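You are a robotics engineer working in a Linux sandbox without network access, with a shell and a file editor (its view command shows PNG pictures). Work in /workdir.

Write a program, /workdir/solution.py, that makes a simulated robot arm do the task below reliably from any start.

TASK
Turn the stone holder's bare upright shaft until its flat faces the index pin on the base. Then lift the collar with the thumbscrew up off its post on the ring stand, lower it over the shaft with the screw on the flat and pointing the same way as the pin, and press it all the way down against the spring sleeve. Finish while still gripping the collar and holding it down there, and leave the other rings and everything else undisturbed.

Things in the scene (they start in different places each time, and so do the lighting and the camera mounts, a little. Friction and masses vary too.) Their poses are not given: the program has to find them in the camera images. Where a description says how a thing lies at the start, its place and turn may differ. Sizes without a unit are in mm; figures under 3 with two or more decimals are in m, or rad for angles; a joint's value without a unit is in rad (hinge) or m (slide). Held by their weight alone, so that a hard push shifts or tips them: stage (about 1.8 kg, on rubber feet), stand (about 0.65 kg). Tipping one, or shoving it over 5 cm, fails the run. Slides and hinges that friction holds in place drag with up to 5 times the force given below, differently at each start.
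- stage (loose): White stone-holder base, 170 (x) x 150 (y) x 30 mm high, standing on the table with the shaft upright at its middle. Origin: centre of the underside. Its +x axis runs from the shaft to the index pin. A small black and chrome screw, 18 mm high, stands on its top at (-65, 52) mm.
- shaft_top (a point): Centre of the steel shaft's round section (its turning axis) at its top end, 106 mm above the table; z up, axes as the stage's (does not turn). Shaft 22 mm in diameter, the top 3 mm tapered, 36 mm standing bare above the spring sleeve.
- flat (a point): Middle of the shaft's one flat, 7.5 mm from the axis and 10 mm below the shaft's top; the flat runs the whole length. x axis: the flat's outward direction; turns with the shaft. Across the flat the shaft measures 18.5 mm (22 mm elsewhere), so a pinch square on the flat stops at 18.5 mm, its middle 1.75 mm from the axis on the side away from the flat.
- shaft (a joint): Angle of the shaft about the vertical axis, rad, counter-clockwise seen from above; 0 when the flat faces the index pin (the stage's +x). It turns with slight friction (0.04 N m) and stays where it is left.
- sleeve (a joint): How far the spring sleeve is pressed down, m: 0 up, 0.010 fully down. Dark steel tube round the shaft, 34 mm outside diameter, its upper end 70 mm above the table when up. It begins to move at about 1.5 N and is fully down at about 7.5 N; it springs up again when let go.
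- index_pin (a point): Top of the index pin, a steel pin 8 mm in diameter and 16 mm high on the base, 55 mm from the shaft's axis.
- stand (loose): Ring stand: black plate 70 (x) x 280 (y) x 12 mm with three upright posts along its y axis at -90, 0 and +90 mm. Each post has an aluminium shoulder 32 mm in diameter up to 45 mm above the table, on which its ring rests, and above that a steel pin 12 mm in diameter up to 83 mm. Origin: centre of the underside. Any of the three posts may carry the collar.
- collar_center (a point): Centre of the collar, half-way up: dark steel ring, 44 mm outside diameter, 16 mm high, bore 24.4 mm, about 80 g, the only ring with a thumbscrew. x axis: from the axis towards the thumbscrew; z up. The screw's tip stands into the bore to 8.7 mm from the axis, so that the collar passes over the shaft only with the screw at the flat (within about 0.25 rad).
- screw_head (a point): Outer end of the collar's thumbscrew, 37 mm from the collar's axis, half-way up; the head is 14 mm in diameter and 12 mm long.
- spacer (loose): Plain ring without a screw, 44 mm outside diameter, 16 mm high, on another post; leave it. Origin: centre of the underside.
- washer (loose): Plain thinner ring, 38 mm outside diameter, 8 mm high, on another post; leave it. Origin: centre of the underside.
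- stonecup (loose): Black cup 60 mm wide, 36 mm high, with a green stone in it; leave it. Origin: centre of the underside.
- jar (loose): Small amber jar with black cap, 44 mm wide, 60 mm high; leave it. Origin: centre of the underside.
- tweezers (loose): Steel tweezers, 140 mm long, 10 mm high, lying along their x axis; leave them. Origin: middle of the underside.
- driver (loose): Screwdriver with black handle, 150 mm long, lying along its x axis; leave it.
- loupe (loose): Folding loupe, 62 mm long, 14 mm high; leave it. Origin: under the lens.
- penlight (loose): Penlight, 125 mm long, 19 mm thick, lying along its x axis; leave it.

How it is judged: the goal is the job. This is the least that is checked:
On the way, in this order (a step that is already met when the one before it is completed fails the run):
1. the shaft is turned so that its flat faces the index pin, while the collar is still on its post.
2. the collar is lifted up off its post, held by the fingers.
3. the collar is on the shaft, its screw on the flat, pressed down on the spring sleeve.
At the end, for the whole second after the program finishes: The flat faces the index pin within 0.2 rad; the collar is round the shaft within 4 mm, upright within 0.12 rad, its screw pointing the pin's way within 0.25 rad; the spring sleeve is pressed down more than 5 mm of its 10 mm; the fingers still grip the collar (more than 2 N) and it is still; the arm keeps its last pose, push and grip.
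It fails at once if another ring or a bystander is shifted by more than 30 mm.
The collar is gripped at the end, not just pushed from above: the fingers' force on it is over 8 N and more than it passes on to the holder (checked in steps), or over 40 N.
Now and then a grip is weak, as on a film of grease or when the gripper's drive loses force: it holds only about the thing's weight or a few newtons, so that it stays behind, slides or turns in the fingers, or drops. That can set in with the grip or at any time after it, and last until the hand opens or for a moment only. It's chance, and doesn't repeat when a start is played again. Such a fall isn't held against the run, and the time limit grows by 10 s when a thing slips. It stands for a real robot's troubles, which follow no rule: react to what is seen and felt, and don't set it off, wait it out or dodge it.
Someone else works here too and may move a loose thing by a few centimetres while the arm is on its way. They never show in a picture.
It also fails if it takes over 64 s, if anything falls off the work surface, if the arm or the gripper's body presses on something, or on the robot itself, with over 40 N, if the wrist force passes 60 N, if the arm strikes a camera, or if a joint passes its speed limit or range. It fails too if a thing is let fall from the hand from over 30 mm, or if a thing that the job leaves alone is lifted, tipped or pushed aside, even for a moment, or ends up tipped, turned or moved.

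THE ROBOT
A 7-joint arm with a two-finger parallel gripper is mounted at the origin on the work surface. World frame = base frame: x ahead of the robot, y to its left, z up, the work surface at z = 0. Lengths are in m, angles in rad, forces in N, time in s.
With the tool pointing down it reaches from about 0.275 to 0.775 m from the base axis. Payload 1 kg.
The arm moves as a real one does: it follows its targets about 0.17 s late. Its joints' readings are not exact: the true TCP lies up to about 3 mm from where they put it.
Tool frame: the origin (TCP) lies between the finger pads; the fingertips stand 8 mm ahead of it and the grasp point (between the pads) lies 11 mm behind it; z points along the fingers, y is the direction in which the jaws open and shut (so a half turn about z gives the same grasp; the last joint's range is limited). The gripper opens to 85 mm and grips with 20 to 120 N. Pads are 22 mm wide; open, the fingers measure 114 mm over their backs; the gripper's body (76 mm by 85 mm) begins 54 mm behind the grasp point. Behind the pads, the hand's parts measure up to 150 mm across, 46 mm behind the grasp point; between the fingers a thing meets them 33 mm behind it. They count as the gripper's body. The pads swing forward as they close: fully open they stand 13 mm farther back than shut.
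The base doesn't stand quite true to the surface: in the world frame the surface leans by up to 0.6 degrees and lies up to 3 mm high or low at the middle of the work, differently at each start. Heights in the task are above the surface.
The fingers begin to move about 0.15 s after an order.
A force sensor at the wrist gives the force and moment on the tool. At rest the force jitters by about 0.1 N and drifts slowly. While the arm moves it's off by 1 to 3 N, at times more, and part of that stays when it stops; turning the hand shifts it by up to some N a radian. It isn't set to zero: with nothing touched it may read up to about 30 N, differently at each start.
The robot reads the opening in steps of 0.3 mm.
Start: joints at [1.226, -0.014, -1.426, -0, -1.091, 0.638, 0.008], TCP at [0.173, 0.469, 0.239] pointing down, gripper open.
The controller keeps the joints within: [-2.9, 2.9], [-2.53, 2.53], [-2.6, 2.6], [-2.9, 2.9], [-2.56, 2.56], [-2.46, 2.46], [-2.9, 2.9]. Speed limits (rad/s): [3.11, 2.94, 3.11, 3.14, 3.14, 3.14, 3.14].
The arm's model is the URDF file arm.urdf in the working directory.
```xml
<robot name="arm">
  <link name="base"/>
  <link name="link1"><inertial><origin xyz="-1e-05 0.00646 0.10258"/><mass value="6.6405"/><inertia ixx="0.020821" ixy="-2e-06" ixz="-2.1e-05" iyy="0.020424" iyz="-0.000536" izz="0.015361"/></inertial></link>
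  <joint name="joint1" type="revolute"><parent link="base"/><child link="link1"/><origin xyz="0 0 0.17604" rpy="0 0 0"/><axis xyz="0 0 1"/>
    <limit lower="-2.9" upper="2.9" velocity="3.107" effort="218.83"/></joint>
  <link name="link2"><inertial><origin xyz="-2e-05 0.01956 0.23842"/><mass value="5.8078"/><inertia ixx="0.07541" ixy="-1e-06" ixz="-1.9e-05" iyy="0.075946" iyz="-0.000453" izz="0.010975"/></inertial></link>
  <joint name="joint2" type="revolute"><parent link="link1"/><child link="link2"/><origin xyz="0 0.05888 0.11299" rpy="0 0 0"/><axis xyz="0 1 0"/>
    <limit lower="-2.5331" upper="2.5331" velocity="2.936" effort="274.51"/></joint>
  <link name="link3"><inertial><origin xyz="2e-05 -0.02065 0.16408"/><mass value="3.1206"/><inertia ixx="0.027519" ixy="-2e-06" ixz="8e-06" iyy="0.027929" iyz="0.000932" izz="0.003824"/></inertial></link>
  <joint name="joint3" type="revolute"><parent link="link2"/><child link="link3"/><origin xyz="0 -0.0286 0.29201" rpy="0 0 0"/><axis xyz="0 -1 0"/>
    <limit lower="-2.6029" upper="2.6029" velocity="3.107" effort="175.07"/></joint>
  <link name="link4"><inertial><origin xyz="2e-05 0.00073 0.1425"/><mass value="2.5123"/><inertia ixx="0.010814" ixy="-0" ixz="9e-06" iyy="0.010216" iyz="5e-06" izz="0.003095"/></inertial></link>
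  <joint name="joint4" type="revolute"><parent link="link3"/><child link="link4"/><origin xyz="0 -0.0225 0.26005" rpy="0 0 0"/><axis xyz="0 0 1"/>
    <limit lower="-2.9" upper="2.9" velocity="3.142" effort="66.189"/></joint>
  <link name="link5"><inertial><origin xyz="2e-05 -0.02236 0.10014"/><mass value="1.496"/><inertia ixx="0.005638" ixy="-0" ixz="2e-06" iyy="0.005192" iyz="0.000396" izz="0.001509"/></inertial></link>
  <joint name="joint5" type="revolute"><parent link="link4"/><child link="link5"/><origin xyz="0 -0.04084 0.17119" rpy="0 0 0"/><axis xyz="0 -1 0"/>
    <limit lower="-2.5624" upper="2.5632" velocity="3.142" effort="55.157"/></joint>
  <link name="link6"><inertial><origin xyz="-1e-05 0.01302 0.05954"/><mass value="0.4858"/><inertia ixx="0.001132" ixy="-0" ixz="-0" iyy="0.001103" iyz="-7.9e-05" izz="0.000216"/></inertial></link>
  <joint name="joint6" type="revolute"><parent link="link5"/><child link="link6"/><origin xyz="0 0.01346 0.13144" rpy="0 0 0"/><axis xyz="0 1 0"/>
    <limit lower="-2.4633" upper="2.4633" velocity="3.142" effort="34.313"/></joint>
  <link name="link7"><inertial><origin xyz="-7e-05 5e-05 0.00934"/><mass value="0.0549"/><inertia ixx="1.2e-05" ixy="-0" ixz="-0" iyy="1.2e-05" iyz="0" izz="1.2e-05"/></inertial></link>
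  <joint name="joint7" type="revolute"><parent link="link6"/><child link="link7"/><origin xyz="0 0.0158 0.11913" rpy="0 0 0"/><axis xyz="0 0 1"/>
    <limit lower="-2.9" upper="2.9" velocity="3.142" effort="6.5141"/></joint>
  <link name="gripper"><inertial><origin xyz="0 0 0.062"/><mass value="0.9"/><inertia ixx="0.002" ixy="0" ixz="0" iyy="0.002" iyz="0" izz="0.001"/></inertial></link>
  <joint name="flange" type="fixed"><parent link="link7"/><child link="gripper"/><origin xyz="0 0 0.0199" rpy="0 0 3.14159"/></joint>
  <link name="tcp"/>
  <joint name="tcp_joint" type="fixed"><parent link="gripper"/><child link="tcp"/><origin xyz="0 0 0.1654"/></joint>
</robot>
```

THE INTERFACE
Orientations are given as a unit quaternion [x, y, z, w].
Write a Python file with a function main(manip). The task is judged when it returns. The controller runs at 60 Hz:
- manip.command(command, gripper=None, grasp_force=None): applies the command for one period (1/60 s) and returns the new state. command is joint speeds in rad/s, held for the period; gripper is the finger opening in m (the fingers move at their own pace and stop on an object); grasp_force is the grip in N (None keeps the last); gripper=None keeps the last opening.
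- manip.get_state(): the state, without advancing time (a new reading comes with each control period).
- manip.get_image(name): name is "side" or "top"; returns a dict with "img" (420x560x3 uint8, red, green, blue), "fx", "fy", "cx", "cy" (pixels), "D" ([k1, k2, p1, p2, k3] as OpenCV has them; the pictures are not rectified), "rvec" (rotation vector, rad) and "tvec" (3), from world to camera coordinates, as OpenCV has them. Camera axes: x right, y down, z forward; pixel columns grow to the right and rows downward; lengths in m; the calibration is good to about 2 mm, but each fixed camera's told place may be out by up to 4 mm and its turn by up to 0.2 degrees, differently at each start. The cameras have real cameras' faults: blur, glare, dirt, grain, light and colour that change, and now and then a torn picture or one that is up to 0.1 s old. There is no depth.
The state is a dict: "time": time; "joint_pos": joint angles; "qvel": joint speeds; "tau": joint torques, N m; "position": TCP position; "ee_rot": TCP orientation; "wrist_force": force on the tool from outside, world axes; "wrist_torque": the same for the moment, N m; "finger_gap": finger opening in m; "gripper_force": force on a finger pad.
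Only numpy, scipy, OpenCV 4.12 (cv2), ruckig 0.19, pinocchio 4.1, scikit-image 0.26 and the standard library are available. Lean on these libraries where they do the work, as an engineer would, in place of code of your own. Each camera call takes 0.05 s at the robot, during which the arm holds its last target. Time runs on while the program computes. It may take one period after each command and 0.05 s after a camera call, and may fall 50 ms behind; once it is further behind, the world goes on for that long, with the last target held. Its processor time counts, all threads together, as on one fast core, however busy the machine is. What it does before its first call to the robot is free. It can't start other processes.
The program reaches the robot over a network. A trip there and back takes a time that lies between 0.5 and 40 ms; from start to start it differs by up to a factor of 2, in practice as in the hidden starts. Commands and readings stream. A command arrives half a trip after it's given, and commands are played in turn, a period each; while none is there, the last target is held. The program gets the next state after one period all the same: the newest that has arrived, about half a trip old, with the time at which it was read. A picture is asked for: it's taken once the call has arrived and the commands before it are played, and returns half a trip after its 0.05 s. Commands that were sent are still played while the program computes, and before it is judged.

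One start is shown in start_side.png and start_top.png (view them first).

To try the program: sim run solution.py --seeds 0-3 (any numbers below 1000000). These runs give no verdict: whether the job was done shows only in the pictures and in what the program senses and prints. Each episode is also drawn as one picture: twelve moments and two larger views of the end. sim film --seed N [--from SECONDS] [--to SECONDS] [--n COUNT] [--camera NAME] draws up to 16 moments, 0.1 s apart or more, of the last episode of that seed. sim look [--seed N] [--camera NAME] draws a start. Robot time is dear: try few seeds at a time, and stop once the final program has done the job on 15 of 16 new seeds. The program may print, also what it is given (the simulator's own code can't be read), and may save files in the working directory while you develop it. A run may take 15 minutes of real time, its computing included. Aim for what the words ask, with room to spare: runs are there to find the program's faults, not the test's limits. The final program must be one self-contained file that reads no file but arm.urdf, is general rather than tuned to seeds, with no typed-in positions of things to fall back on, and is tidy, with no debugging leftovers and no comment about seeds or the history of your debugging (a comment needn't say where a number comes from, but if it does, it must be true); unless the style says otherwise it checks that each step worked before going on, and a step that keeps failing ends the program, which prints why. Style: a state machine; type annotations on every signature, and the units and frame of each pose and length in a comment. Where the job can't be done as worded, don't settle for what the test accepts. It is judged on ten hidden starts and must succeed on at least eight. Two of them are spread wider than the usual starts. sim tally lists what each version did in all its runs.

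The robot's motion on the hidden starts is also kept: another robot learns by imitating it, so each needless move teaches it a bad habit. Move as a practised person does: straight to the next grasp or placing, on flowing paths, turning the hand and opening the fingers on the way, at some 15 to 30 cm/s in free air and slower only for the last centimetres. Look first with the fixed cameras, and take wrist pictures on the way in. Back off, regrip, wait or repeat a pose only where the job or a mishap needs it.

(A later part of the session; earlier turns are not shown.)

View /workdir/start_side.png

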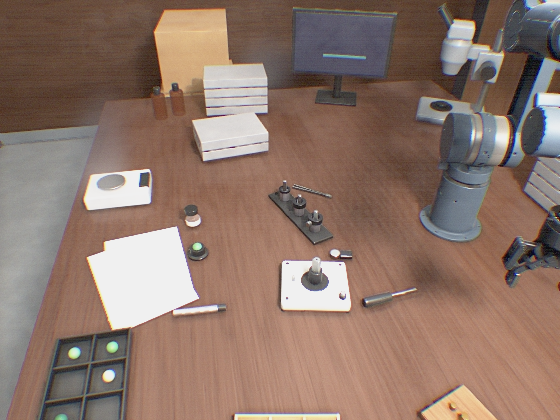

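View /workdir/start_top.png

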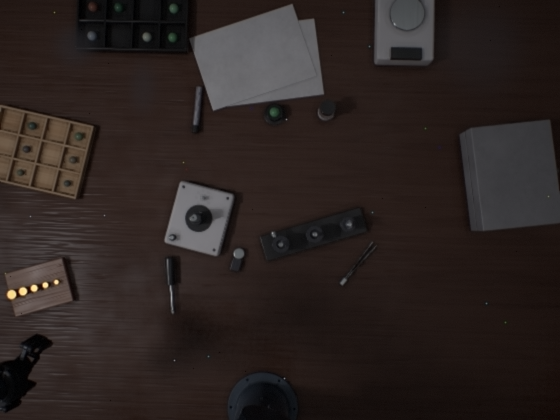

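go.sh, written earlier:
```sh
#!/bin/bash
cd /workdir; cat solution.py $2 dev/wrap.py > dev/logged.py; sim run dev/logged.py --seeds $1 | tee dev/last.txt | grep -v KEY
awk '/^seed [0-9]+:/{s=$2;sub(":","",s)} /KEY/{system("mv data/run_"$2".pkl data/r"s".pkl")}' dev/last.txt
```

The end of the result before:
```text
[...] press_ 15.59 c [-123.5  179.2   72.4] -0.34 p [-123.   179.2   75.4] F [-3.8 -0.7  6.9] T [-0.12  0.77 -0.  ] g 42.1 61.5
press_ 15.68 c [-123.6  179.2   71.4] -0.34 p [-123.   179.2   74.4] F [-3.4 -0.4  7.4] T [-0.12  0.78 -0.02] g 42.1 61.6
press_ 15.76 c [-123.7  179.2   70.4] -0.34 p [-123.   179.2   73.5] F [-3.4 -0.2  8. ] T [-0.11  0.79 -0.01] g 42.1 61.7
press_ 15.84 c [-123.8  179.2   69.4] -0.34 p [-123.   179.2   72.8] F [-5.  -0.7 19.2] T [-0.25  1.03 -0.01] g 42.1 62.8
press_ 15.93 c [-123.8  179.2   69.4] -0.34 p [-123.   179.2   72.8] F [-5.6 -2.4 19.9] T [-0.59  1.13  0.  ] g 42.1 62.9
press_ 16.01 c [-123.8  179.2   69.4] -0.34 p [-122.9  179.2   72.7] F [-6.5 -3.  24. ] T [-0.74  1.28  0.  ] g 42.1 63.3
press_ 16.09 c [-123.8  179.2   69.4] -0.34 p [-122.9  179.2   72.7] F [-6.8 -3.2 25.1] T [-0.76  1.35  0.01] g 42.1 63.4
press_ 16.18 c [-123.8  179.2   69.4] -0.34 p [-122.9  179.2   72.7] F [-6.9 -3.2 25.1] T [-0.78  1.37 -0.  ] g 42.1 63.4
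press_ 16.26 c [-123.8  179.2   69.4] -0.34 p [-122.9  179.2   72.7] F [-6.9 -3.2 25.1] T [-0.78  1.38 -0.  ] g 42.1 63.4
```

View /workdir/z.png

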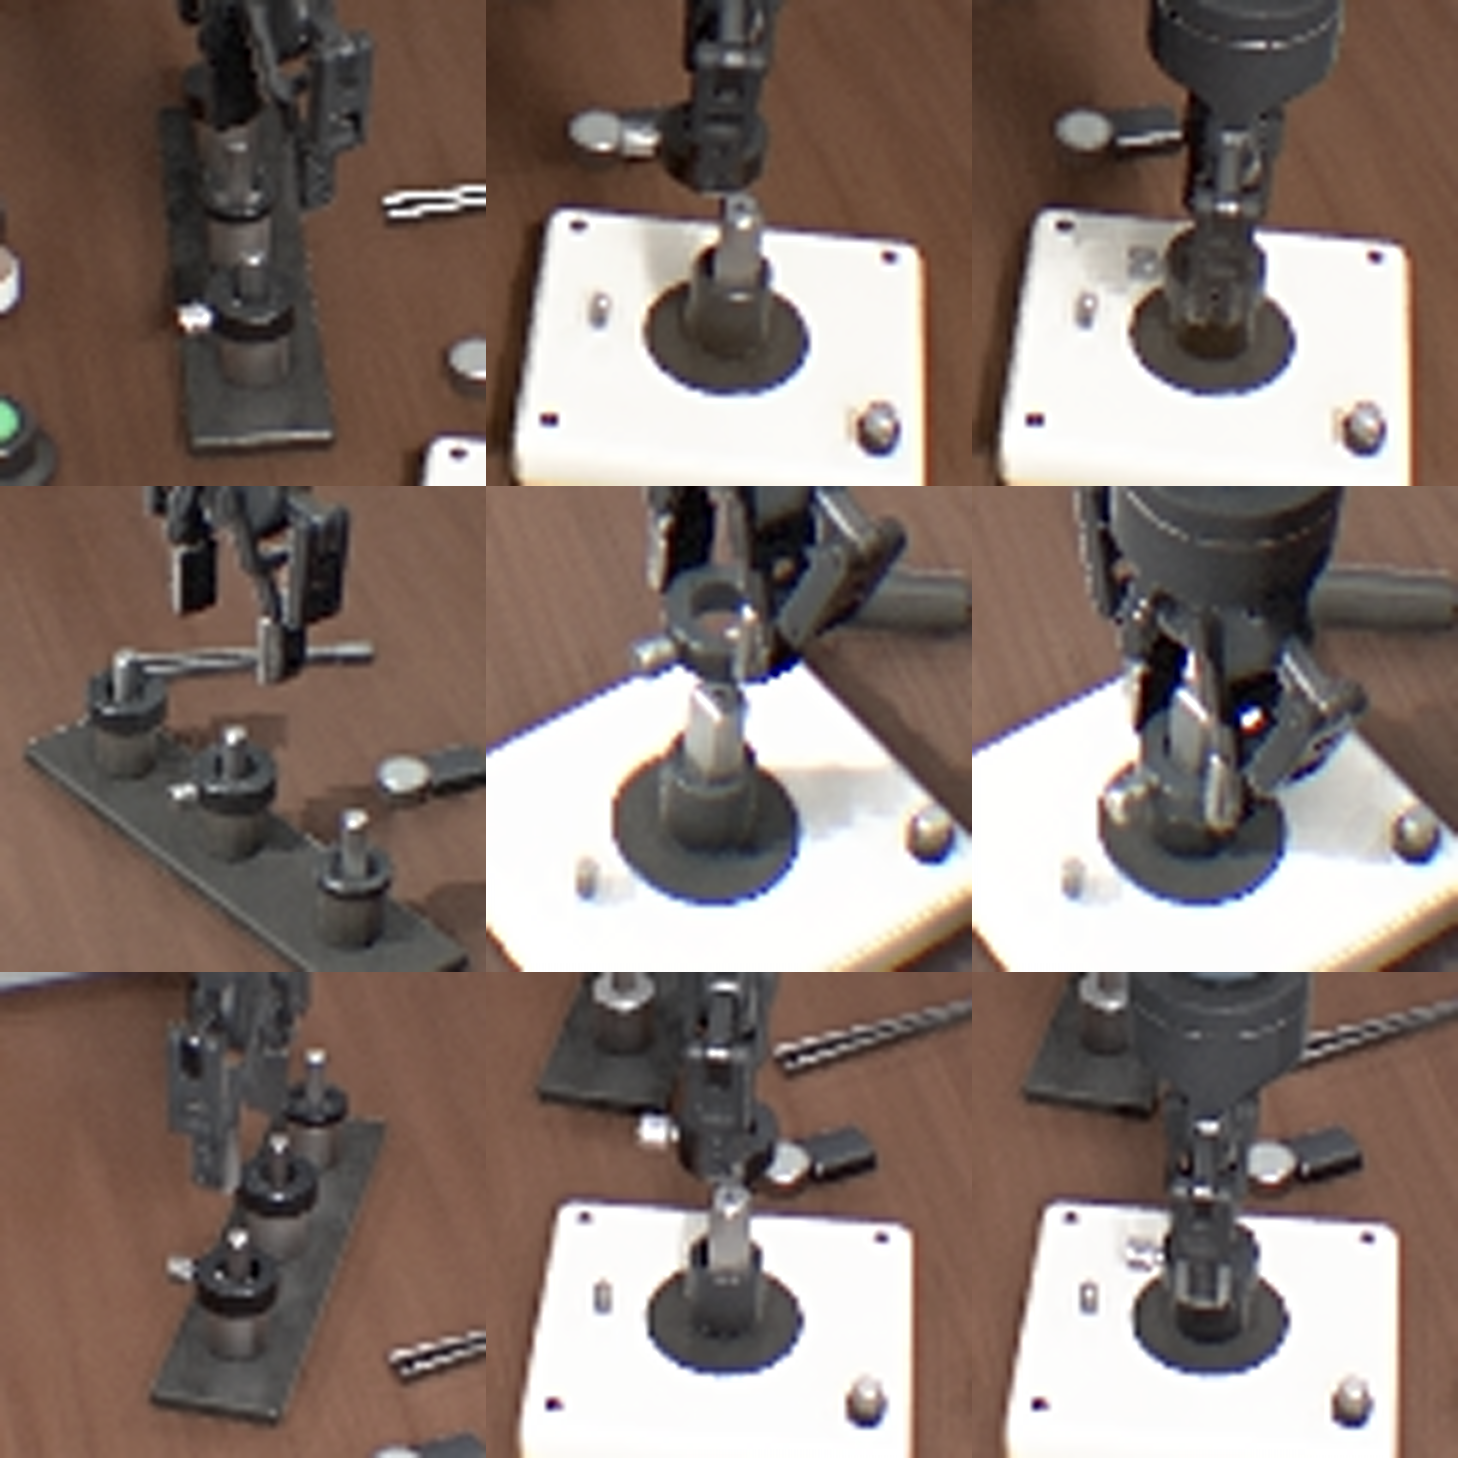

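```bash
cd /workdir; python - <<'E'
s=open('solution.py').read()
def rep(a,b):
    global s
    assert s.count(a)==1,a
    s=s.replace(a,b)
def between(a,b,new):
    global s
    i=s.index(a);j=s.index(b,i);s=s[:i]+new+s[j:]
rep("1 + 0.8 * np.tanh(twist / 0.05) * np.tanh(5 * np.sin(2 * skew))","1 + 0.97 * np.tanh(twist / 0.045) * np.tanh(10 * np.sin(2 * skew))")
rep("self.rotate(end[2] - start[2], 0.02)","self.rotate(end[2] - start[2], 0.015 + 0.25 * abs(np.cos(self.flat - start[2])))")
rep("""                self.leg.current_velocity = self.leg.current_acceleration = [0.0] * 4
""","""                self.leg.current_velocity = -np.array(self.leg.current_velocity)
                self.leg.current_acceleration = np.zeros(4)
""")
rep("Stops and returns False if the wrist force passes `guard` N.","Turns back and returns False if the wrist force passes `guard` N.")
between("def fit_collar","FLAT_STEP =",'''def fit_collar(views: Sequence[View], stand: Array, start: Array, z: float, play: float) -> Array:
    """Planar pose of the collar with its underside at height z, about `play` from `start` (m, world)."""
    on_post = np.hypot(*(posts(stand) - start[:2]).T).min() < BORE_RADIUS
    below, above = (placed(STAND_BODY, stand), placed(STAND_PINS, stand)) if on_post else ([], [])
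    patches = [Patch(view, extent(placed(COLLAR, start, z)), 3) for view in views]
    return fit([patch for patch in patches if patch.share > 0.6], lambda p: below + placed(COLLAR, p, z) + above,
               start, (0.001, 0.001, 0.04), (play, play, 0.5))


def ring_map(view: View, corner: Array, z: float, cell: float, cells: int) -> Array:
    """Per cell of a square plan on the level z (m, world): how much it looks like the middle of a dark ring."""
    plan = cv2.GaussianBlur(view.plan(darkness(view), corner, z, cell, (cells, cells)), (0, 0), 1)

    def around(radius: float) -> Array:
        return np.array([np.roll(plan, np.round(at / cell).astype(int), (0, 1)) for at in circle(radius)[::2]])

    rim = around(0.017)
    return np.sort(rim - around(0.028), 0)[3] + 0.5 * (np.median(rim, 0) - plan)


def search_fallen(before: View, top: View, side: View, stage: Array, stand: Array, near: Array) -> tuple[Array, float]:
    """Rough planar pose and underside height (m, world) of a collar that has fallen round the place `near`:
    the clearest ring with a screw that the view `before` does not show."""
    cell, cells = 0.0025, 240
    corner = near - cell * cells / 2
    places = corner + cell * np.dstack(np.meshgrid(np.arange(cells), np.arange(cells)))
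    floor, score = np.zeros((cells, cells)), np.zeros((cells, cells))
    for pose, size, z in ((stage, STAGE_SIZE, STAGE_Z + 0.001), (stand, PLATE_SIZE, PLATE_Z)):
        floor[np.all(abs(turned(places - pose[:2], -pose[2])) < np.array(size) / 2, 2)] = z
    for z in np.unique(floor):
        old, new = (ring_map(view, corner, z + COLLAR_HEIGHT, cell, cells) for view in (before, top))
        score[floor == z] = (new - np.maximum(cv2.dilate(old, np.ones((3, 3))), 0))[floor == z]
    for axis in (stage[:2], *posts(stand)):
        score[np.linalg.norm(places - axis, axis=2) < 0.03] = 0
    best, found = 0.03, None
    for _ in range(4):
        at = np.unravel_index(score.argmax(), score.shape)
        pose, shine = search_screw([top, side], places[at][None], floor[at], -1 if floor[at] > PLATE_Z else 1)
        merit = score[at] * np.clip(shine + 0.1, 0, 0.4)
        if merit > best:
            best, found = merit, (pose, float(floor[at]))
        score[np.linalg.norm(places - places[at], axis=2) < 0.02] = 0
    if found is None:
        raise Failure("the fallen collar was not found lying flat anywhere")
    return found


def roomiest_skew(top: View, collar: Array, z: float) -> float:
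    """Turn of the hand from the screw's direction (rad) that puts the open fingers on the plainest
    ground beside a collar lying at height z (m)."""
    ground = np.median(sample(top, top.image, level(circle(0.036, *collar[:2]), z)), 0)
    finger = np.mgrid[-0.014:0.0141:0.004, 0.028:0.0521:0.004].reshape(2, -1).T

    def clutter(skew: float) -> float:
        spots = level(collar[:2] + turned(np.vstack([finger, -finger]), collar[2] + skew), z + 0.01)
        return np.abs(sample(top, top.image, spots) - ground).mean() / ground.mean() + 0.08 * abs(skew)

    return min(np.linspace(-0.6, 0.6, 9), key=clutter)


''')
rep('''def search_stage(view''','''def darkness(view: View) -> Array:
    """A layer that is high on dark, colourless things and low on wood, shaded or not, and on white."""
    red, green, blue = cv2.split(np.log(cv2.blur(view.image, (3, 3)) + 10))
    return green + blue - 2.7 * red


def search_stage(view''')
rep('''    red, green, blue = cv2.split(np.log(cv2.blur(view.image, (3, 3)) + 10))
    plate = view.plan(green + blue - 2.7 * red,''','''    plate = view.plan(darkness(view),''')
rep("axes: Array, z: float) ->","axes: Array, z: float, contrast: int = 1) ->")
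rep("and how brightly its screw stands out there.","and how clearly its screw stands out there: brighter than the ground, or darker if `contrast` is -1.")
rep("shine = np.array([sample(","shine = contrast * np.array([sample(")
between("    def follow(","    def _shift",'''    def locate(self, side: View) -> Array | None:
        """The body's planar pose in a new side view, or None if it cannot be made out."""
        pose, quality = fit_body(side, self.body, self.pose + self.side_error, 3)
        if quality < 0.7 * self.quality or self.distance(pose - self.side_error) > 0.001:
            rough = self.first_pose + [*self._shift(side), 0]
            for turn in (0.0, -0.15, 0.15):
                pose, quality = max((pose, quality), fit_body(side, self.body, rough + [0, 0, turn]), key=lambda f: f[1])
                if quality > 0.85 * self.quality:
                    break
        return pose - self.side_error if quality > 0.65 * self.quality else None

    def distance(self, pose: Array) -> float:
        """About how far (m) the body's parts would move in going to the planar pose `pose`."""
        return float(np.linalg.norm((pose - self.pose) * [1, 1, 0.06]))

''')
between("class State(Enum)","def main(",'''class State(Enum):
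    SURVEY = auto()
    REACH_SHAFT = auto()
    PINCH_SHAFT = auto()
    TURN_SHAFT = auto()
    REACH_COLLAR = auto()
    GRASP_COLLAR = auto()
    CARRY_COLLAR = auto()
    THREAD_COLLAR = auto()
    PRESS_COLLAR = auto()
    DONE = auto()
    # Only when a check has failed:
    REGRIP_SHAFT = auto()
    REGRIP_COLLAR = auto()
    RETURN_COLLAR = auto()
    FIND_COLLAR = auto()


# Heights of the TCP, m, world.
CLEAR_Z = 0.135  # the fingertips, or a held collar, pass over everything
OVER_POST_Z = 0.108  # the open fingers pass over the stand's posts
PINCH_Z = 0.088  # on the bare shaft, clear of the sleeve
GRASP_RISE = 0.010  # m, TCP above the collar's underside: keeps the shaft's end off the palm when it is fully down
SHAFT_GRIP, COLLAR_GRIP = 25.0, 60.0  # N
SHAFT_OPENING, COLLAR_OPENING = 0.044, 0.064  # m
SEATED_FORCE = 11.0  # N, well over the sleeve's spring
MAX_TRIES = 7  # of any one state


class Job:
    """The state machine. Each state is the method of the same name, which returns the next state."""

    def __init__(self, robot: Robot) -> None:
        self.robot = robot
        self.stage: Thing
        self.stand: Thing
        self.shaft: ShaftBelief
        self.first_top: View
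        self.home = 0  # the collar's post
        self.collar = np.zeros(3)  # its planar pose where it rests, as the top camera has it
        self.collar_z = SHOULDER_Z  # its underside there, m, world
        self.skew = 0.0  # the hand's turn from the screw's direction for gripping it, rad
        self.in_hand = np.zeros(3)  # its place (m) and yaw (rad) from the hand's planar pose, once gripped
        self.hang = GRASP_RISE  # its underside below the TCP, m
        self.refusals = 0  # how often it has not gone over the shaft in this grip

    def run(self) -> None:
        """Steps through the states until the job is done."""
        state, visits = State.SURVEY, Counter()
        while state is not State.DONE:
            visits[state] += 1
            if visits[state] > MAX_TRIES:
                raise Failure(f"{state.name} did not lead on in {MAX_TRIES} tries")
            state = getattr(self, state.name.lower())()

    # Places and checks

    @property
    def axis(self) -> Array:
        """Where the arm finds the shaft's axis (x, y; m, world)."""
        return self.stage.pose[:2] + self.shaft.offset

    @property
    def holding(self) -> bool:
        """Whether the fingers are closed on something as wide as the collar."""
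        return abs(self.robot.width - 2 * COLLAR_RADIUS) < 0.004

    def hand_on_stage(self) -> Array:
        """The hand's planar pose, its place counted from the stage's middle as seen (m, world axes)."""
        return np.array([*(self.robot.position[:2] - self.stage.pose[:2]), self.robot.target[3]])

    def pinch_pose(self, z: float) -> Array:
        """Hand pose at height z (m) for a pinch square on the flat."""
        flat = self.shaft.flat
        place = self.axis - (SHAFT_RADIUS - FLAT_OFFSET) / 2 * heading(flat)
        return np.array([*place, z, self.robot.grasp_yaw(place, flat + np.pi / 2, wrap(self.stage.pose[2] - flat))])

    def grasp_pose(self, z: float) -> Array:
        """Hand pose at height z (m) for gripping the collar, its screw between the fingers."""
        place = self.collar[:2] + self.shaft.offset
        then = wrap(self.stage.pose[2] - self.collar[2]) - (bearing(self.axis) - bearing(place))
        return np.array([*place, z, self.robot.grasp_yaw(place, self.collar[2] + self.skew, then)])

    def placing_pose(self, place: Array, yaw: float, z: float) -> Array:
        """Hand pose at height z that holds the collar at `place` (m, world), its screw towards `yaw` rad."""
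        hand_yaw = bearing(place) + wrap(yaw - self.in_hand[2] - bearing(place))
        return np.array([*(place - turned(self.in_hand[:2], hand_yaw)), z, hand_yaw])

    def thread_pose(self, z: float) -> Array:
        """Hand pose at height z (m) that centres the held collar on the shaft, its screw towards the pin."""
        return self.placing_pose(self.axis, self.stage.pose[2], z)

    def check(self, thing: Thing, noise: float) -> None:
        """Looks from the side, and updates a thing's pose if two looks show it more than `noise` m away."""
        moved = False
        for frames in (1, 1, 3, 3):
            pose = thing.locate(self.robot.look("side", frames))
            if pose is None:
                continue
            if thing.distance(pose) < noise:
                return
            if moved:
                thing.pose = pose
                return
            moved = True
        raise Failure(f"the {thing.name} can no longer be made out")

    def check_stage(self) -> None:
        """Follows the stage if it has been moved."""
        self.check(self.stage, 0.0012)

    def check_stand(self) -> None:
        """Follows the stand, and the collar on it, if it has been moved."""
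        was = self.stand.pose
        self.check(self.stand, 0.0025)
        turn = self.stand.pose[2] - was[2]
        self.collar = np.array([*(self.stand.pose[:2] + turned(self.collar[:2] - was[:2], turn)), self.collar[2] + turn])

    # Moves shared by the states

    def approach(self, goal: Callable[[], Array], look: Callable[[], None]) -> None:
        """Travels to the hand pose `goal` and looks; follows it if the look has moved it."""
        for _ in range(MAX_TRIES):
            self.robot.move(goal())
            look()
            if np.linalg.norm(goal()[:2] - self.robot.target[:2]) < 0.004:
                return
        raise Failure("the hand's goal keeps moving")

    def descend(self, goal: Array) -> bool:
        """Lowers the open hand to the hand pose `goal`; goes back up and returns False if it meets anything."""
        robot = self.robot
        robot.tare()
        if robot.move(goal, NEAR_SPEED, unless=lambda: np.linalg.norm(robot.wrench[:3]) > 9.0):
            return True
        print("The open hand met something on its way down.")
        robot.recoil(CLEAR_Z)
        return False

    def settle(self, seconds: float) -> None:
        """Yields to the gripped shaft while the arm comes to rest."""
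        for _ in range(round(seconds / PERIOD)):
            self.robot.drive([*self.robot.give(0.7, 3.0), 0])

    def lower(self, goal: Array, heights: Sequence[float], speeds: Sequence[float], force: float) -> Array:
        """Lowers the held collar towards the hand pose `goal`, yielding sideways, at `speeds` (m/s) by
        `heights` (m, world), until it is there, is lost, or is pushed back with `force` N.
        Returns rows of the TCP's height (m, world) and the upward force (N) on the way."""
        robot, sink = self.robot, 0.0
        aside, trace = (goal - robot.target) * [1, 1, 0, 1], [(robot.position[2], robot.wrench[2])]
        while robot.position[2] > goal[2] and robot.wrench[2] < force and self.holding:
            if robot.target[2] < goal[2] - 0.02:
                raise Failure("the arm does not follow its target down")
            sink = min(sink + 0.6 * PERIOD, np.interp(robot.target[2], heights, speeds))
            robot.drive(10 * aside + [*robot.give(2.5)[:2], -sink, 0])
            aside *= 1 - 10 * PERIOD
            trace.append((robot.position[2], robot.wrench[2]))
        return np.array(trace)

    def stand_back(self) -> None:
        """Draws the open hand in towards the base, out of both cameras' way."""
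        robot = self.robot
        robot.opening = COLLAR_OPENING
        if robot.target[2] < CLEAR_Z - 0.01:
            robot.rise(CLEAR_Z + 0.01, blend=0.015)
        direction = bearing(robot.target)
        robot.move(np.array([*(0.32 * heading(direction)), 0.18, robot.target[3]]))

    # States

    def survey(self) -> State:
        """Finds the stage, the flat, the stand and the collar while the arm is out of the way."""
        top, side = self.robot.look("top", 3), self.robot.look("side", 3)
        try:
            self.stage = Thing("stage", STAGE, pin_side(top, search_stage(top)), top, side)
            self.stand = Thing("stand", STAND, search_stand(top), top, side)
        except Failure as failure:
            print(f"Looking again: {failure}.")
            return State.SURVEY
        views = [top, side.shifted(self.stand.side_error[:2])]
        rough, shine = search_screw(views, posts(self.stand.pose), SHOULDER_Z)
        if shine < 0.05:
            print("Looking again: no ring shows a thumbscrew.")
            return State.SURVEY
        self.first_top, self.collar_z, self.skew = top, SHOULDER_Z, 0.0
        self.home = int(np.hypot(*(posts(self.stand.pose) - rough[:2]).T).argmin())
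        self.collar = fit_collar(views, self.stand.pose, rough, SHOULDER_Z, 0.001)
        odds = gaussian_filter1d(flat_evidence(top, self.stage.pose), 0.12 / FLAT_STEP, mode="wrap") + 0.002
        short_turns_first = np.exp(1.5 * np.minimum(np.cos(FLAT_YAWS - self.stage.pose[2]), 0))
        # Both cameras are a little out: start between them, nearer the top one along the side one's line of sight.
        self.shaft = ShaftBelief(odds * short_turns_first, self.stage.side_error[:2] * [0.45, 0.25])
        return State.REACH_SHAFT

    def reach_shaft(self) -> State:
        """Brings the open fingers down round the shaft."""
        self.robot.opening, self.robot.grip = SHAFT_OPENING, SHAFT_GRIP
        self.approach(lambda: self.pinch_pose(CLEAR_Z), self.check_stage)
        return State.PINCH_SHAFT if self.descend(self.pinch_pose(PINCH_Z)) else State.REACH_SHAFT

    def pinch_shaft(self) -> State:
        """Closes on the shaft, centring the hand on it, and learns from the pinch how the flat lies."""
        robot = self.robot
        robot.opening = min(robot.opening, 0.036)
        robot.hold(0.15)
        robot.tare()
        jaws, touched, shift = heading(robot.target[3] + np.pi / 2), False, 0.0
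        for _ in range(100):
            robot.opening = max(robot.opening - 0.022 * PERIOD, 0.012)
            push = robot.wrench[:2] @ jaws
            if not touched and robot.state["gripper_force"] > 0.3 and abs(push) > 1.2:
                touched, shift = True, np.sign(push) * max(robot.width - 0.0195, 0) / 2  # one pad touches first
            speed = np.clip(shift / PERIOD, -0.03, 0.03)
            robot.drive([*(speed * jaws), 0, 0])
            shift -= speed * PERIOD
            if robot.state["gripper_force"] > 0.7 * SHAFT_GRIP:
                break
        robot.opening = 0.008
        self.settle(0.2)
        if not 0.0175 < robot.width < 0.0235:
            print("The pinch missed the shaft.")
            robot.release(SHAFT_OPENING)
            self.stand_back()
            return State.SURVEY
        self.shaft.pinched(self.hand_on_stage(), robot.width, robot.wrench[5])
        on_flat = robot.width < 0.0213 and self.shaft.chance(self.shaft.flat, 0.6) > 0.6
        return State.TURN_SHAFT if on_flat else State.REGRIP_SHAFT

    def turn_shaft(self) -> State:
        """Turns the flat to the pin. A pinch that keeps its width has not slipped."""
        robot, start, width = self.robot, self.hand_on_stage(), self.robot.width
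        angle = wrap(self.stage.pose[2] - self.shaft.flat)
        if abs(robot.target[3] + angle - bearing(self.axis)) > WRIST_RANGE + 0.1:
            return State.REGRIP_SHAFT
        if abs(angle) > 0.04:
            lever, rate, done = robot.position[:2] - self.axis, 0.0, 0.0
            while done < abs(angle):
                ease = np.clip(1.6 - np.hypot(*robot.wrench[:2]) / 10, 0.25, 1)
                rate = min(rate + 5 * PERIOD, 1.1 * ease, np.sqrt(8 * (abs(angle) - done)) + 0.02)
                done += rate * PERIOD
                spin = np.sign(angle) * rate
                orbit = spin * turned(lever, np.sign(angle) * done + np.pi / 2)
                robot.drive([*(robot.give(0.7, 3.0) + [*(orbit * (1 + 3.0 * ARM_LAG)), 0]), spin])
            self.settle(0.2)
            self.check_stage()
            self.settle(0.05)
            if abs(robot.width - width) < 0.0005:
                self.shaft.carried(start, self.hand_on_stage())
            else:
                print("The shaft turned in the fingers.")
                self.shaft.slipped(angle, self.hand_on_stage(), robot.width)
        if self.shaft.chance(self.stage.pose[2], 0.13) < 0.88:
            return State.REGRIP_SHAFT
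        robot.release(COLLAR_OPENING)
        robot.rise(CLEAR_Z + 0.005, blend=0.012)
        return State.REACH_COLLAR

    def regrip_shaft(self) -> State:
        """Squares the jaws to where the flat is now believed to be."""
        self.robot.release(0.034)
        self.robot.move(self.pinch_pose(PINCH_Z), NEAR_SPEED)
        self.robot.opening = 0.028
        self.shaft.rotate(0.0, 0.04)
        return State.PINCH_SHAFT

    def reach_collar(self) -> State:
        """Brings the open fingers down round the collar."""
        self.robot.opening = COLLAR_OPENING
        if self.collar_z == SHOULDER_Z:
            self.approach(lambda: self.grasp_pose(OVER_POST_Z), self.check_stand)
        else:
            self.robot.move(self.grasp_pose(CLEAR_Z))
        return State.GRASP_COLLAR if self.descend(self.grasp_pose(self.collar_z + GRASP_RISE)) else State.FIND_COLLAR

    def grasp_collar(self) -> State:
        """Closes on the collar and notes how it sits in the hand."""
        robot = self.robot
        robot.opening, robot.grip = 0.054, COLLAR_GRIP
        for _ in range(50):
            robot.opening = max(robot.opening - 0.04 * PERIOD, 0.03)
            robot.step(robot.target)
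            if robot.state["gripper_force"] > 0.7 * COLLAR_GRIP:
                break
        robot.opening = 0.03
        if not self.holding:
            print("The fingers did not close on the collar.")
            robot.release(COLLAR_OPENING)
            return State.FIND_COLLAR
        yaw = robot.target[3]
        along = (self.collar[:2] + self.shaft.offset - robot.position[:2]) @ heading(yaw)
        self.in_hand = np.array([along, 0.0, wrap(self.collar[2] - yaw)])
        self.hang, self.refusals = robot.position[2] - self.collar_z, 0
        return State.PRESS_COLLAR if self.collar_z == SLEEVE_Z else State.CARRY_COLLAR

    def carry_collar(self) -> State:
        """Lifts the collar clear and brings it over the shaft."""
        robot = self.robot
        lift = robot.target.copy()
        lift[:3] = *(lift[:2] + 0.003 * heading(self.collar[2])), CLEAR_Z  # keeps the screw's tip off the post

        def lost() -> bool:
            return not self.holding

        if robot.move(lift, NEAR_SPEED, 0.015, lost) and robot.move(self.thread_pose(CLEAR_Z), unless=lost):
            self.approach(lambda: self.thread_pose(CLEAR_Z), self.check_stage)
            robot.tare()
            return State.THREAD_COLLAR
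        print("The collar slipped out of the fingers.")
        return State.FIND_COLLAR

    def thread_collar(self) -> State:
        """Lowers the collar over the shaft's end. If it lands on the end, the moment tells which way to go."""
        robot, rim = self.robot, SHAFT_Z + self.hang
        self.lower(self.thread_pose(rim - 0.017), rim + np.array([-0.018, -0.010, 0.002, 0.012]),
                   (0.045, 0.022, 0.022, 0.05), 7.0)
        if not self.holding:
            print("The collar slipped out of the fingers.")
            return State.FIND_COLLAR
        if robot.position[2] <= rim - 0.017:
            return State.PRESS_COLLAR
        print("The collar did not go over the shaft.")
        self.refusals += 1
        robot.hold(0.15)
        contact = robot.contact(self.hang) - turned(self.in_hand[:2], robot.target[3])
        self.in_hand[:2] -= 0.0028 * heading(bearing(contact) - robot.target[3])
        robot.rise(max(robot.position[2], rim) + 0.008, NEAR_SPEED)
        if self.refusals >= 3:
            return State.RETURN_COLLAR
        self.approach(lambda: self.thread_pose(robot.target[2]), self.check_stage)
        return State.THREAD_COLLAR

    def press_collar(self) -> State:
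        """Presses the collar down. It is seated if the spring's rising force ends in a firm stop."""
        robot, seat = self.robot, SLEEVE_Z - SLEEVE_TRAVEL + self.hang
        goal = np.array([*robot.target[:2], seat - 0.007, self.thread_pose(seat)[3]])
        heights, forces = self.lower(goal, (seat + 0.003, seat + 0.018), (0.011, 0.045), SEATED_FORCE).T
        robot.rise(max(robot.target[2], robot.position[2] - 0.0025))
        robot.hold(0.3)
        if not self.holding:
            print("The collar slipped out of the fingers.")
            return State.FIND_COLLAR
        early, late = np.interp([0.0075, 0.002], np.minimum.accumulate(heights)[::-1] - robot.position[2],
                                gaussian_filter1d(forces, 1.5)[::-1])
        sprung = late > 4.0 and late - early > 1.5
        if sprung and robot.wrench[2] > 0.85 * SEATED_FORCE and robot.state["gripper_force"] > 0.75 * COLLAR_GRIP:
            return State.DONE
        print("The collar is not held firmly down.")
        return State.REGRIP_COLLAR

    def regrip_collar(self) -> State:
        """Lets the sleeve up and takes a fresh grip on the collar where it rests on it."""
        robot, z = self.robot, SLEEVE_Z + GRASP_RISE
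        while robot.target[2] < z and robot.wrench[2] > 1.0:
            robot.drive([0, 0, 0.03, 0])
        robot.release(0.054)
        robot.rise(z, NEAR_SPEED)
        robot.tare()
        self.collar = np.array([*self.stage.pose[:2], robot.target[3] + self.in_hand[2]])
        self.collar_z = SLEEVE_Z
        return State.GRASP_COLLAR

    def return_collar(self) -> State:
        """Puts the collar back on its post, where it lies level again, and starts afresh."""
        robot = self.robot

        def over_post(z: float = CLEAR_Z) -> Array:
            place = posts(self.stand.pose)[self.home] + self.shaft.offset + 0.001 * heading(self.stand.pose[2])
            return self.placing_pose(place, self.stand.pose[2], z)

        self.in_hand[:2] = 0.0
        robot.rise(CLEAR_Z, blend=0.005)
        self.approach(over_post, self.check_stand)
        robot.tare()
        self.lower(over_post(SHOULDER_Z + self.hang + 0.006), (0.105, 0.125), (0.03, 0.08), 5.0)
        if self.holding and robot.position[2] > POST_Z + self.hang - 0.01:
            raise Failure("the collar goes neither over the shaft nor back on its post")
        robot.release(COLLAR_OPENING)
        self.stand_back()
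        return State.SURVEY

    def find_collar(self) -> State:
        """Looks for a lost collar: on its post, on the shaft, or lying where it has fallen."""
        lost_at = self.robot.position[:2]
        self.stand_back()
        self.check_stage()
        self.check_stand()
        top, side = self.robot.look("top", 3), self.robot.look("side", 3)
        views = [top, side.shifted((self.stage.side_error + self.stand.side_error)[:2] / 2)]
        stage, stand = self.stage.pose, self.stand.pose
        self.skew = 0.0
        post = posts(stand)[self.home]
        rough, shine = search_screw(views, post[None], SHOULDER_Z)
        if np.linalg.norm(lost_at - post) < 0.05 and shine > 0.12:
            self.collar, self.collar_z = fit_collar(views, stand, rough, SHOULDER_Z, 0.004), SHOULDER_Z
        elif np.linalg.norm(lost_at - self.axis) < 0.03 and on_sleeve(self.stage, side):
            self.collar, self.collar_z = stage.copy(), SLEEVE_Z
        else:
            rough, self.collar_z = search_fallen(self.first_top, *views, stage, stand, lost_at)
            self.collar = fit_collar(views, stand, rough, self.collar_z, 0.004)
            self.skew = roomiest_skew(top, self.collar, self.collar_z)
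        return State.REACH_COLLAR


''')
rep('''def shaft_width(''','''def on_sleeve(stage: Thing, side: View) -> bool:
    """Whether the collar rests on the sleeve: it then darkens the foot of the bare shaft in the side view."""
    def foot_to_head(view: View, pose: Array) -> float:
        front = pose[:2] + SHAFT_RADIUS * heading(bearing(view.eye - pose) + np.linspace(-0.5, 0.5, 5)).T
        foot, head = (sample(view, view.image, level(front, z)).mean() for z in (SLEEVE_Z + 0.007, SHAFT_Z - 0.009))
        return foot / head

    return foot_to_head(side, stage.pose + stage.side_error) < 0.8 * foot_to_head(stage.first_view, stage.first_pose)


def shaft_width(''')
rep('''def turned(xy''','''def bearing(place: Array) -> float:
    """Heading (rad) of a vector's horizontal part."""
    return float(np.arctan2(place[1], place[0]))


def turned(xy''')
s=s.replace("taper, bearing = body","taper, angle = body").replace("np.cos(bearing), taper * np.sin(bearing)","np.cos(angle), taper * np.sin(angle)").replace("np.cos(bearing - glint)","np.cos(angle - glint)")
rep("np.arctan2(*spots[np.argmax(seen * (np.hypot(*spots.T) > 6))][::-1])","bearing(spots[np.argmax(seen * (np.hypot(*spots.T) > 6))])")
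rep('''    def rotate(self''','''    def slipped(self, angle: float, hand: Array, width: float) -> None:
        """Takes in a turn of the hand by `angle` rad that the shaft may have followed only in part, with
        the hand's planar pose (from the stage's middle) and the pinch's width (m) at its end."""
        self.rotate(0.8 * angle, 0.1 + 0.25 * abs(angle))
        self.pinched(hand, width, 0.0)

    def rotate(self''')
between("    def move(self","    def give(",'''    def move(self, goal: Array, speed: float = TRAVEL_SPEED, blend: float = 0.0,
             unless: Callable[[], bool] | None = None) -> bool:
        """Moves towards the hand pose `goal` at `speed` m/s, handing over to the next move `blend` m
        short of it. Hands over at once, and returns False, if `unless` comes true."""
        self.leg.current_position, self.leg.target_position = self.target, goal
        self.leg.max_velocity = [speed, speed, speed, 1.6]
        while True:
            result = self.planner.update(self.leg, self.point)
            self.point.pass_to_input(self.leg)
            self.step(np.array(self.point.new_position))
            if unless is not None and unless():
                return False
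            if result != Result.Working or np.linalg.norm(self.target[:3] - goal[:3]) < blend:
                return True

    def rise(self, z: float, speed: float = TRAVEL_SPEED, blend: float = 0.0) -> None:
        """Moves straight to the height z (m, world), as `move` does."""
        self.move(np.array([*self.target[:2], z, self.target[3]]), speed, blend)

    def recoil(self, z: float) -> None:
        """Reverses an interrupted descent without braking first, up to the height z (m, world)."""
        self.leg.current_velocity, self.leg.current_acceleration = [0.0, 0.0, NEAR_SPEED, 0.0], [0.0] * 4
        self.rise(z)

''')
rep('''    def tare(self''','''    def contact(self, below: float) -> Array:
        """Where (x, y; m from the TCP, world axes) an upward push acts, on the level `below` m under the TCP."""
        force, moment = np.split(np.mean(self.readings, 0) - self.zero, 2)
        return (np.array([-moment[1], moment[0]]) - (SENSOR_RISE + below) * force[:2]) / max(force[2], 1.0)

    def tare(self''')
rep('''PAD_GIVE =''','''ARM_LAG = 0.18  # s
WRIST_RANGE = 2.7  # rad of the last joint that are used either way
SENSOR_RISE = 0.178  # m from the TCP up to the point that the wrist's moments refer to
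PAD_GIVE =''')
rep("options - np.arctan2(place[1], place[0])","options - bearing(place)");rep("abs(twist + then)) - 2.7","abs(twist + then)) - WRIST_RANGE")
rep("TRAVEL_SPEED, NEAR_SPEED = 0.25, 0.12","TRAVEL_SPEED, NEAR_SPEED = 0.24, 0.11")
open('solution.py','w').write(s)
w=open('dev/wrap.py').read().replace("err {(r.position[:2]-self.thread_pose(0)[:2])*1e3}'","err {(r.position[:2]-self.thread_pose(0)[:2])*1e3}'+(f' stage {self.stage.pose[:2]*1e3}' if name[:5]=='carry' else f' cz {self.collar_z}' if name[:4]=='find' else '')")
open('dev/wrap.py','w').write(w)
E
cat > dev/t5.py <<'E'
from common import *
from solution import *
# lever of the wrist sensor from single-pad contacts; IK over the whole range
for s in range(4):
    L,P=pickle.load(open(f'data/r{s}.pkl','rb'))
    for tag in('pinch_shaft','press_collar'):
        R=np.array([r for t,r in L if t==tag]);F=R[:,8:10].ravel();M=np.c_[-R[:,12],R[:,11]].ravel()
        A=np.c_[F,np.kron(R[:,10:11],np.eye(2))];print(s,tag,np.linalg.lstsq(A,M,rcond=None)[0])
class M:
    q=np.array([1.226,-0.014,-1.426,0,-1.091,0.638,0.008]);v=0
    def get_state(s): return dict(joint_pos=s.q,wrist_force=np.zeros(3),wrist_torque=np.zeros(3))
    def command(s,c,*a): s.q=s.q+c/60;s.v=max(s.v,abs(c).max());return s.get_state()
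m=M();r=Robot(m)
for g in ([.45,.3,.135,2.8],[.45,.3,.088,1.5],[.66,-.41,.108,0],[.66,-.41,.055,0],[.66,-.41,.135,0],[.72,-.41,.135,0],[.27,-.17,.18,0],[.4,.1,.01,0],[.76,-.41,.135,0]):
    m.v=0;r.move(np.array(g));print(g,m.q,m.v)
E
python dev/t5.py
```

```text
0 pinch_shaft [0.1899 0.0036 0.0035]
0 press_collar [ 0.1912 -0.0031 -0.0061]
1 pinch_shaft [ 0.1808  0.0032 -0.005 ]
1 press_collar [ 0.0209 -0.0258 -0.0256]
2 pinch_shaft [ 0.186  -0.0034  0.0043]
2 press_collar [ 0.1112 -0.016  -0.0064]
3 pinch_shaft [ 0.182   0.0006 -0.0056]
3 press_collar [ 0.2055 -0.0016 -0.0068]
[0.45, 0.3, 0.135, 2.8] [ 0.595   0.1487 -1.4809  0.     -0.9766  0.5354 -2.205 ] 1.9423082415751503
[0.45, 0.3, 0.088, 1.5] [ 0.595   0.1881 -1.5377  0.     -0.9406  0.4752 -0.905 ] 1.5999999999999703
[0.66, -0.41, 0.108, 0] [-0.551   0.9368 -0.5856 -0.     -0.6139  1.0052 -0.551 ] 0.8864696988659637
[0.66, -0.41, 0.055, 0] [-0.551   0.9667 -0.6445 -0.     -0.5953  0.935  -0.551 ] 0.2306929493429677
[0.66, -0.41, 0.135, 0] [-0.551   0.9286 -0.5466 -0.     -0.6187  1.0477 -0.551 ] 0.31519395480694046
[0.72, -0.41, 0.135, 0] [-0.5131  1.2334 -0.1536 -0.     -0.3758  1.3788 -0.5131] 1.217950140822719
[0.27, -0.17, 0.18, 0] [-0.55   -0.5539 -1.9622 -0.     -1.3669  0.3664 -0.55  ] 1.6395064966133766
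[0.4, 0.1, 0.01, 0] [ 0.2542 -0.092  -1.9873 -0.     -1.0129  0.2334  0.2542] 0.8377639573024931
Traceback (most recent call last):
  File "/workdir/dev/t5.py", line 15, in <module>
    m.v=0;r.move(np.array(g));print(g,m.q,m.v)
          ~~~~~~^^^^^^^^^^^^^
  File "/workdir/solution.py", line 650, in move
    self.step(np.array(self.point.new_position))
    ~~~~~~~~~^^^^^^^^^^^^^^^^^^^^^^^^^^^^^^^^^^^
  File "/workdir/solution.py", line 627, in step
    raise Failure("the hand cannot reach its target")
solution.Failure: the hand cannot reach its target
```

```bash
cd /workdir; sed -i 's/SENSOR_RISE = 0.178/SENSOR_RISE = 0.185/' solution.py; dev/go.sh 4-9
```

```text
seed 4: ran (18.97 s, 0.49 s of it while the program computed)
  peaks (forces smoothed over 0.04 s; joint_speed as a share of its limit): {'wrist_N': 22.94, 'joint_speed': 0.47}
  printed:
      0.0 survey        w 85.3 Fxy 0 Fz 0..0 flat 1.32 p 0.47 back 0.065 off [1.43 0.14] Tz 0.000 stage [539.53 181.21  -0.3 ]
      4.8 pinch_shaft   w 19.9 Fxy 12 Fz -1..17 flat 1.14 p 0.79 back 0.008 off [1.71 0.6 ] Tz -0.037 stage [539.53 181.21  -0.3 ]
      6.5 turn_shaft    w 19.9 Fxy 9 Fz 12..18 flat 0.01 p 0.71 back 0.005 off [1.58 0.68] Tz 0.025 stage [539.53 181.21  -0.3 ]
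      8.2 pinch_shaft   w 19.1 Fxy 4 Fz -1..5 flat -0.04 p 0.97 back 0.000 off [1.54 0.58] Tz -0.125 stage [539.53 181.21  -0.3 ]
      9.3 turn_shaft    w 63.9 Fxy 5 Fz -1..2 flat 0.01 p 0.95 back 0.000 off [1.54 0.58] Tz -0.004 stage [539.53 181.21  -0.3 ]
     14.5 carry_collar  w 44.1 Fxy 5 Fz -2..24 z 139.5 Fz 0.5 in_hand [-0.92  0.   -0.  ] collar [ 641.45 -106.22    0.16] err [ 7.42 -8.01] stage [539.53 181.21]
     15.9 thread_collar w 44.1 Fxy 3 Fz -1..1 z 100.1 Fz 0.5 in_hand [-0.92  0.   -0.  ] collar [ 641.45 -106.22    0.16] err [0.12 0.19]
     17.7 press_collar  w 44.2 Fxy 7 Fz -0..21 z 71.9 Fz 20.9 in_hand [-0.92  0.   -0.  ] collar [ 641.45 -106.22    0.16] err [-0.05  0.18]
    Done: the collar is held down on the shaft.
seed 5: ran (16.96 s, 0.51 s of it while the program computed)
  peaks (forces smoothed over 0.04 s; joint_speed as a share of its limit): {'wrist_N': 29.83, 'joint_speed': 0.34}
  printed:
      0.0 survey        w 85.3 Fxy 0 Fz 0..0 flat 0.68 p 0.39 back 0.081 off [ 0.5  -0.76] Tz 0.000 stage [575.48 181.    -0.16]
      5.0 pinch_shaft   w 19.1 Fxy 12 Fz -1..28 flat 0.60 p 0.92 back 0.005 off [-0.33 -1.24] Tz -0.083 stage [575.48 181.    -0.16]
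      6.8 turn_shaft    w 63.9 Fxy 13 Fz -1..23 flat -0.00 p 0.91 back 0.002 off [-0.84 -0.51] Tz 0.171 stage [575.48 181.    -0.16]
     12.7 carry_collar  w 43.6 Fxy 5 Fz -2..30 z 138.7 Fz -0.1 in_hand [-0.96  0.   -0.  ] collar [ 505.48 -192.65   -0.15] err [-3.19 -7.24] stage [575.48 181.  ]
     14.2 thread_collar w 43.6 Fxy 5 Fz -0..2 z 100.1 Fz 1.3 in_hand [-0.96  0.   -0.  ] collar [ 505.48 -192.65   -0.15] err [-0.15 -0.08]
     15.6 press_collar  w 43.7 Fxy 7 Fz 0..21 z 74.9 Fz 20.9 in_hand [-0.96  0.   -0.  ] collar [ 505.48 -192.65   -0.15] err [-0.26  0.15]
    Done: the collar is held down on the shaft.
seed 6: ran (17.22 s, 0.47 s of it while the program computed)
  peaks (forces smoothed over 0.04 s; joint_speed as a share of its limit): {'wrist_N': 21.83, 'joint_speed': 0.36}
  printed:
      0.0 survey        w 85.3 Fxy 0 Fz 0..0 flat 1.42 p 0.52 back 0.017 off [0.76 0.21] Tz 0.000 stage [500.74 271.94  -0.09]
      4.7 pinch_shaft   w 18.6 Fxy 10 Fz -1..6 flat 1.40 p 0.99 back 0.003 off [0.96 1.03] Tz -0.039 stage [500.74 271.94  -0.09]
      7.2 turn_shaft    w 63.9 Fxy 9 Fz -1..13 flat 0.01 p 0.99 back 0.001 off [2.3  0.75] Tz 0.256 stage [500.74 271.94  -0.09]
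     12.9 carry_collar  w 43.9 Fxy 4 Fz -3..22 z 137.3 Fz 0.1 in_hand [-1.02  0.    0.  ] collar [642.21 -77.03  -0.42] err [ 5.74 -7.42] stage [500.74 271.94]
     14.4 thread_collar w 43.9 Fxy 5 Fz -1..2 z 100.4 Fz 1.1 in_hand [-1.02  0.    0.  ] collar [642.21 -77.03  -0.42] err [1.44 0.47]
     15.9 press_collar  w 43.9 Fxy 6 Fz 0..18 z 73.4 Fz 18.2 in_hand [-1.02  0.    0.  ] collar [642.21 -77.03  -0.42] err [2.4  1.03]
    Done: the collar is held down on the shaft.
seed 7: ran (18.89 s, 0.51 s of it while the program computed)
  peaks (forces smoothed over 0.04 s; joint_speed as a share of its limit): {'wrist_N': 24.51, 'joint_speed': 0.32}
  printed:
      0.0 survey        w 85.3 Fxy 0 Fz 0..0 flat 0.79 p 0.37 back 0.027 off [ 0.98 -0.63] Tz 0.000 stage [589.38 281.88  -0.19]
      5.1 pinch_shaft   w 18.6 Fxy 1 Fz -1..5 flat 0.77 p 0.99 back 0.005 off [ 1.32 -0.4 ] Tz -0.114 stage [589.38 281.88  -0.19]
      7.2 turn_shaft    w 63.9 Fxy 13 Fz -1..19 flat 0.01 p 0.99 back 0.001 off [0.64 0.47] Tz -0.066 stage [589.38 281.88  -0.19]
     14.8 carry_collar  w 43.9 Fxy 6 Fz -2..24 z 137.9 Fz -0.0 in_hand [-1.03  0.    0.  ] collar [ 561.51 -292.77   -0.43] err [-2.43 -7.92] stage [589.38 281.88]
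     16.2 thread_collar w 43.9 Fxy 2 Fz -1..1 z 100.3 Fz -0.4 in_hand [-1.03  0.    0.  ] collar [ 561.51 -292.77   -0.43] err [0.55 0.22]
     17.6 press_collar  w 43.9 Fxy 4 Fz -1..16 z 76.7 Fz 14.5 in_hand [-1.03  0.    0.  ] collar [ 561.51 -292.77   -0.43] err [1.4  0.65]
    Done: the collar is held down on the shaft.
seed 8: ran (17.54 s, 0.75 s of it while the program computed)
  peaks (forces smoothed over 0.04 s; joint_speed as a share of its limit): {'wrist_N': 25.81, 'joint_speed': 0.34}; upsets: ['stage was moved 16 mm at 2.6 s']
  printed:
      0.0 survey        w 85.3 Fxy 0 Fz 0..0 flat 1.24 p 0.47 back 0.014 off [-1.11 -1.  ] Tz 0.000 stage [577.91 169.03   0.2 ]
      5.8 pinch_shaft   w 18.6 Fxy 9 Fz -1..14 flat 1.26 p 0.99 back 0.005 off [-0.78  1.48] Tz 0.164 stage [587.1  182.27   0.21]
      8.1 turn_shaft    w 63.9 Fxy 6 Fz -1..20 flat 0.00 p 0.99 back 0.003 off [-1.32  1.53] Tz 0.039 stage [587.1  182.27   0.21]
     13.0 carry_collar  w 43.9 Fxy 4 Fz -2..27 z 139.1 Fz -0.0 in_hand [-1.06  0.    0.  ] collar [595.54 -77.72  -0.58] err [-0.32 -7.21] stage [587.1  182.27]
     14.5 thread_collar w 43.9 Fxy 1 Fz 0..1 z 100.3 Fz 0.8 in_hand [-1.06  0.    0.  ] collar [595.54 -77.72  -0.58] err [ 0.69 -0.  ]
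     16.2 press_collar  w 43.9 Fxy 3 Fz -0..18 z 71.7 Fz 17.4 in_hand [-1.06  0.    0.  ] collar [595.54 -77.72  -0.58] err [1.45 0.27]
    Done: the collar is held down on the shaft.
seed 9: ran (18.37 s, 0.92 s of it while the program computed)
  peaks (forces smoothed over 0.04 s; joint_speed as a share of its limit): {'wrist_N': 22.79, 'joint_speed': 0.34}; upsets: ['stage was moved 22 mm at 2.4 s']
  printed:
      0.0 survey        w 85.3 Fxy 0 Fz 0..0 flat 1.07 p 0.43 back 0.030 off [-0.77  1.51] Tz 0.000 stage [527.88 239.68   0.18]
      5.8 pinch_shaft   w 18.8 Fxy 10 Fz -15..9 flat 1.10 p 0.98 back 0.001 off [-2.17 -2.8 ] Tz 0.043 stage [509.29 228.99   0.18]
      7.9 turn_shaft    w 63.9 Fxy 6 Fz -15..1 flat -0.00 p 0.95 back 0.005 off [-7.98 -1.19] Tz -0.057 stage [509.29 228.99   0.18]
     13.7 carry_collar  w 43.6 Fxy 5 Fz -3..23 z 138.2 Fz 0.1 in_hand [-1.07  0.    0.  ] collar [ 661.96 -128.82   -0.32] err [ 7.33 -8.27] stage [509.29 228.99]
     15.2 thread_collar w 43.6 Fxy 5 Fz -0..2 z 100.0 Fz 1.3 in_hand [-1.07  0.    0.  ] collar [ 661.96 -128.82   -0.32] err [-0.18 -0.15]
     17.1 press_collar  w 43.7 Fxy 8 Fz 0..22 z 71.6 Fz 22.3 in_hand [-1.07  0.    0.  ] collar [ 661.96 -128.82   -0.32] err [-0.45 -0.31]
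    Done: the collar is held down on the shaft.
seed 4 drawn, picture: /workdir/pics/film_18_4.png
seed 5 drawn, picture: /workdir/pics/film_18_5.png
seed 6 drawn, picture: /workdir/pics/film_18_6.png
seed 7 drawn, picture: /workdir/pics/film_18_7.png
seed 8 drawn, picture: /workdir/pics/film_18_8.png
seed 9 drawn, picture: /workdir/pics/film_18_9.png
6 run
```

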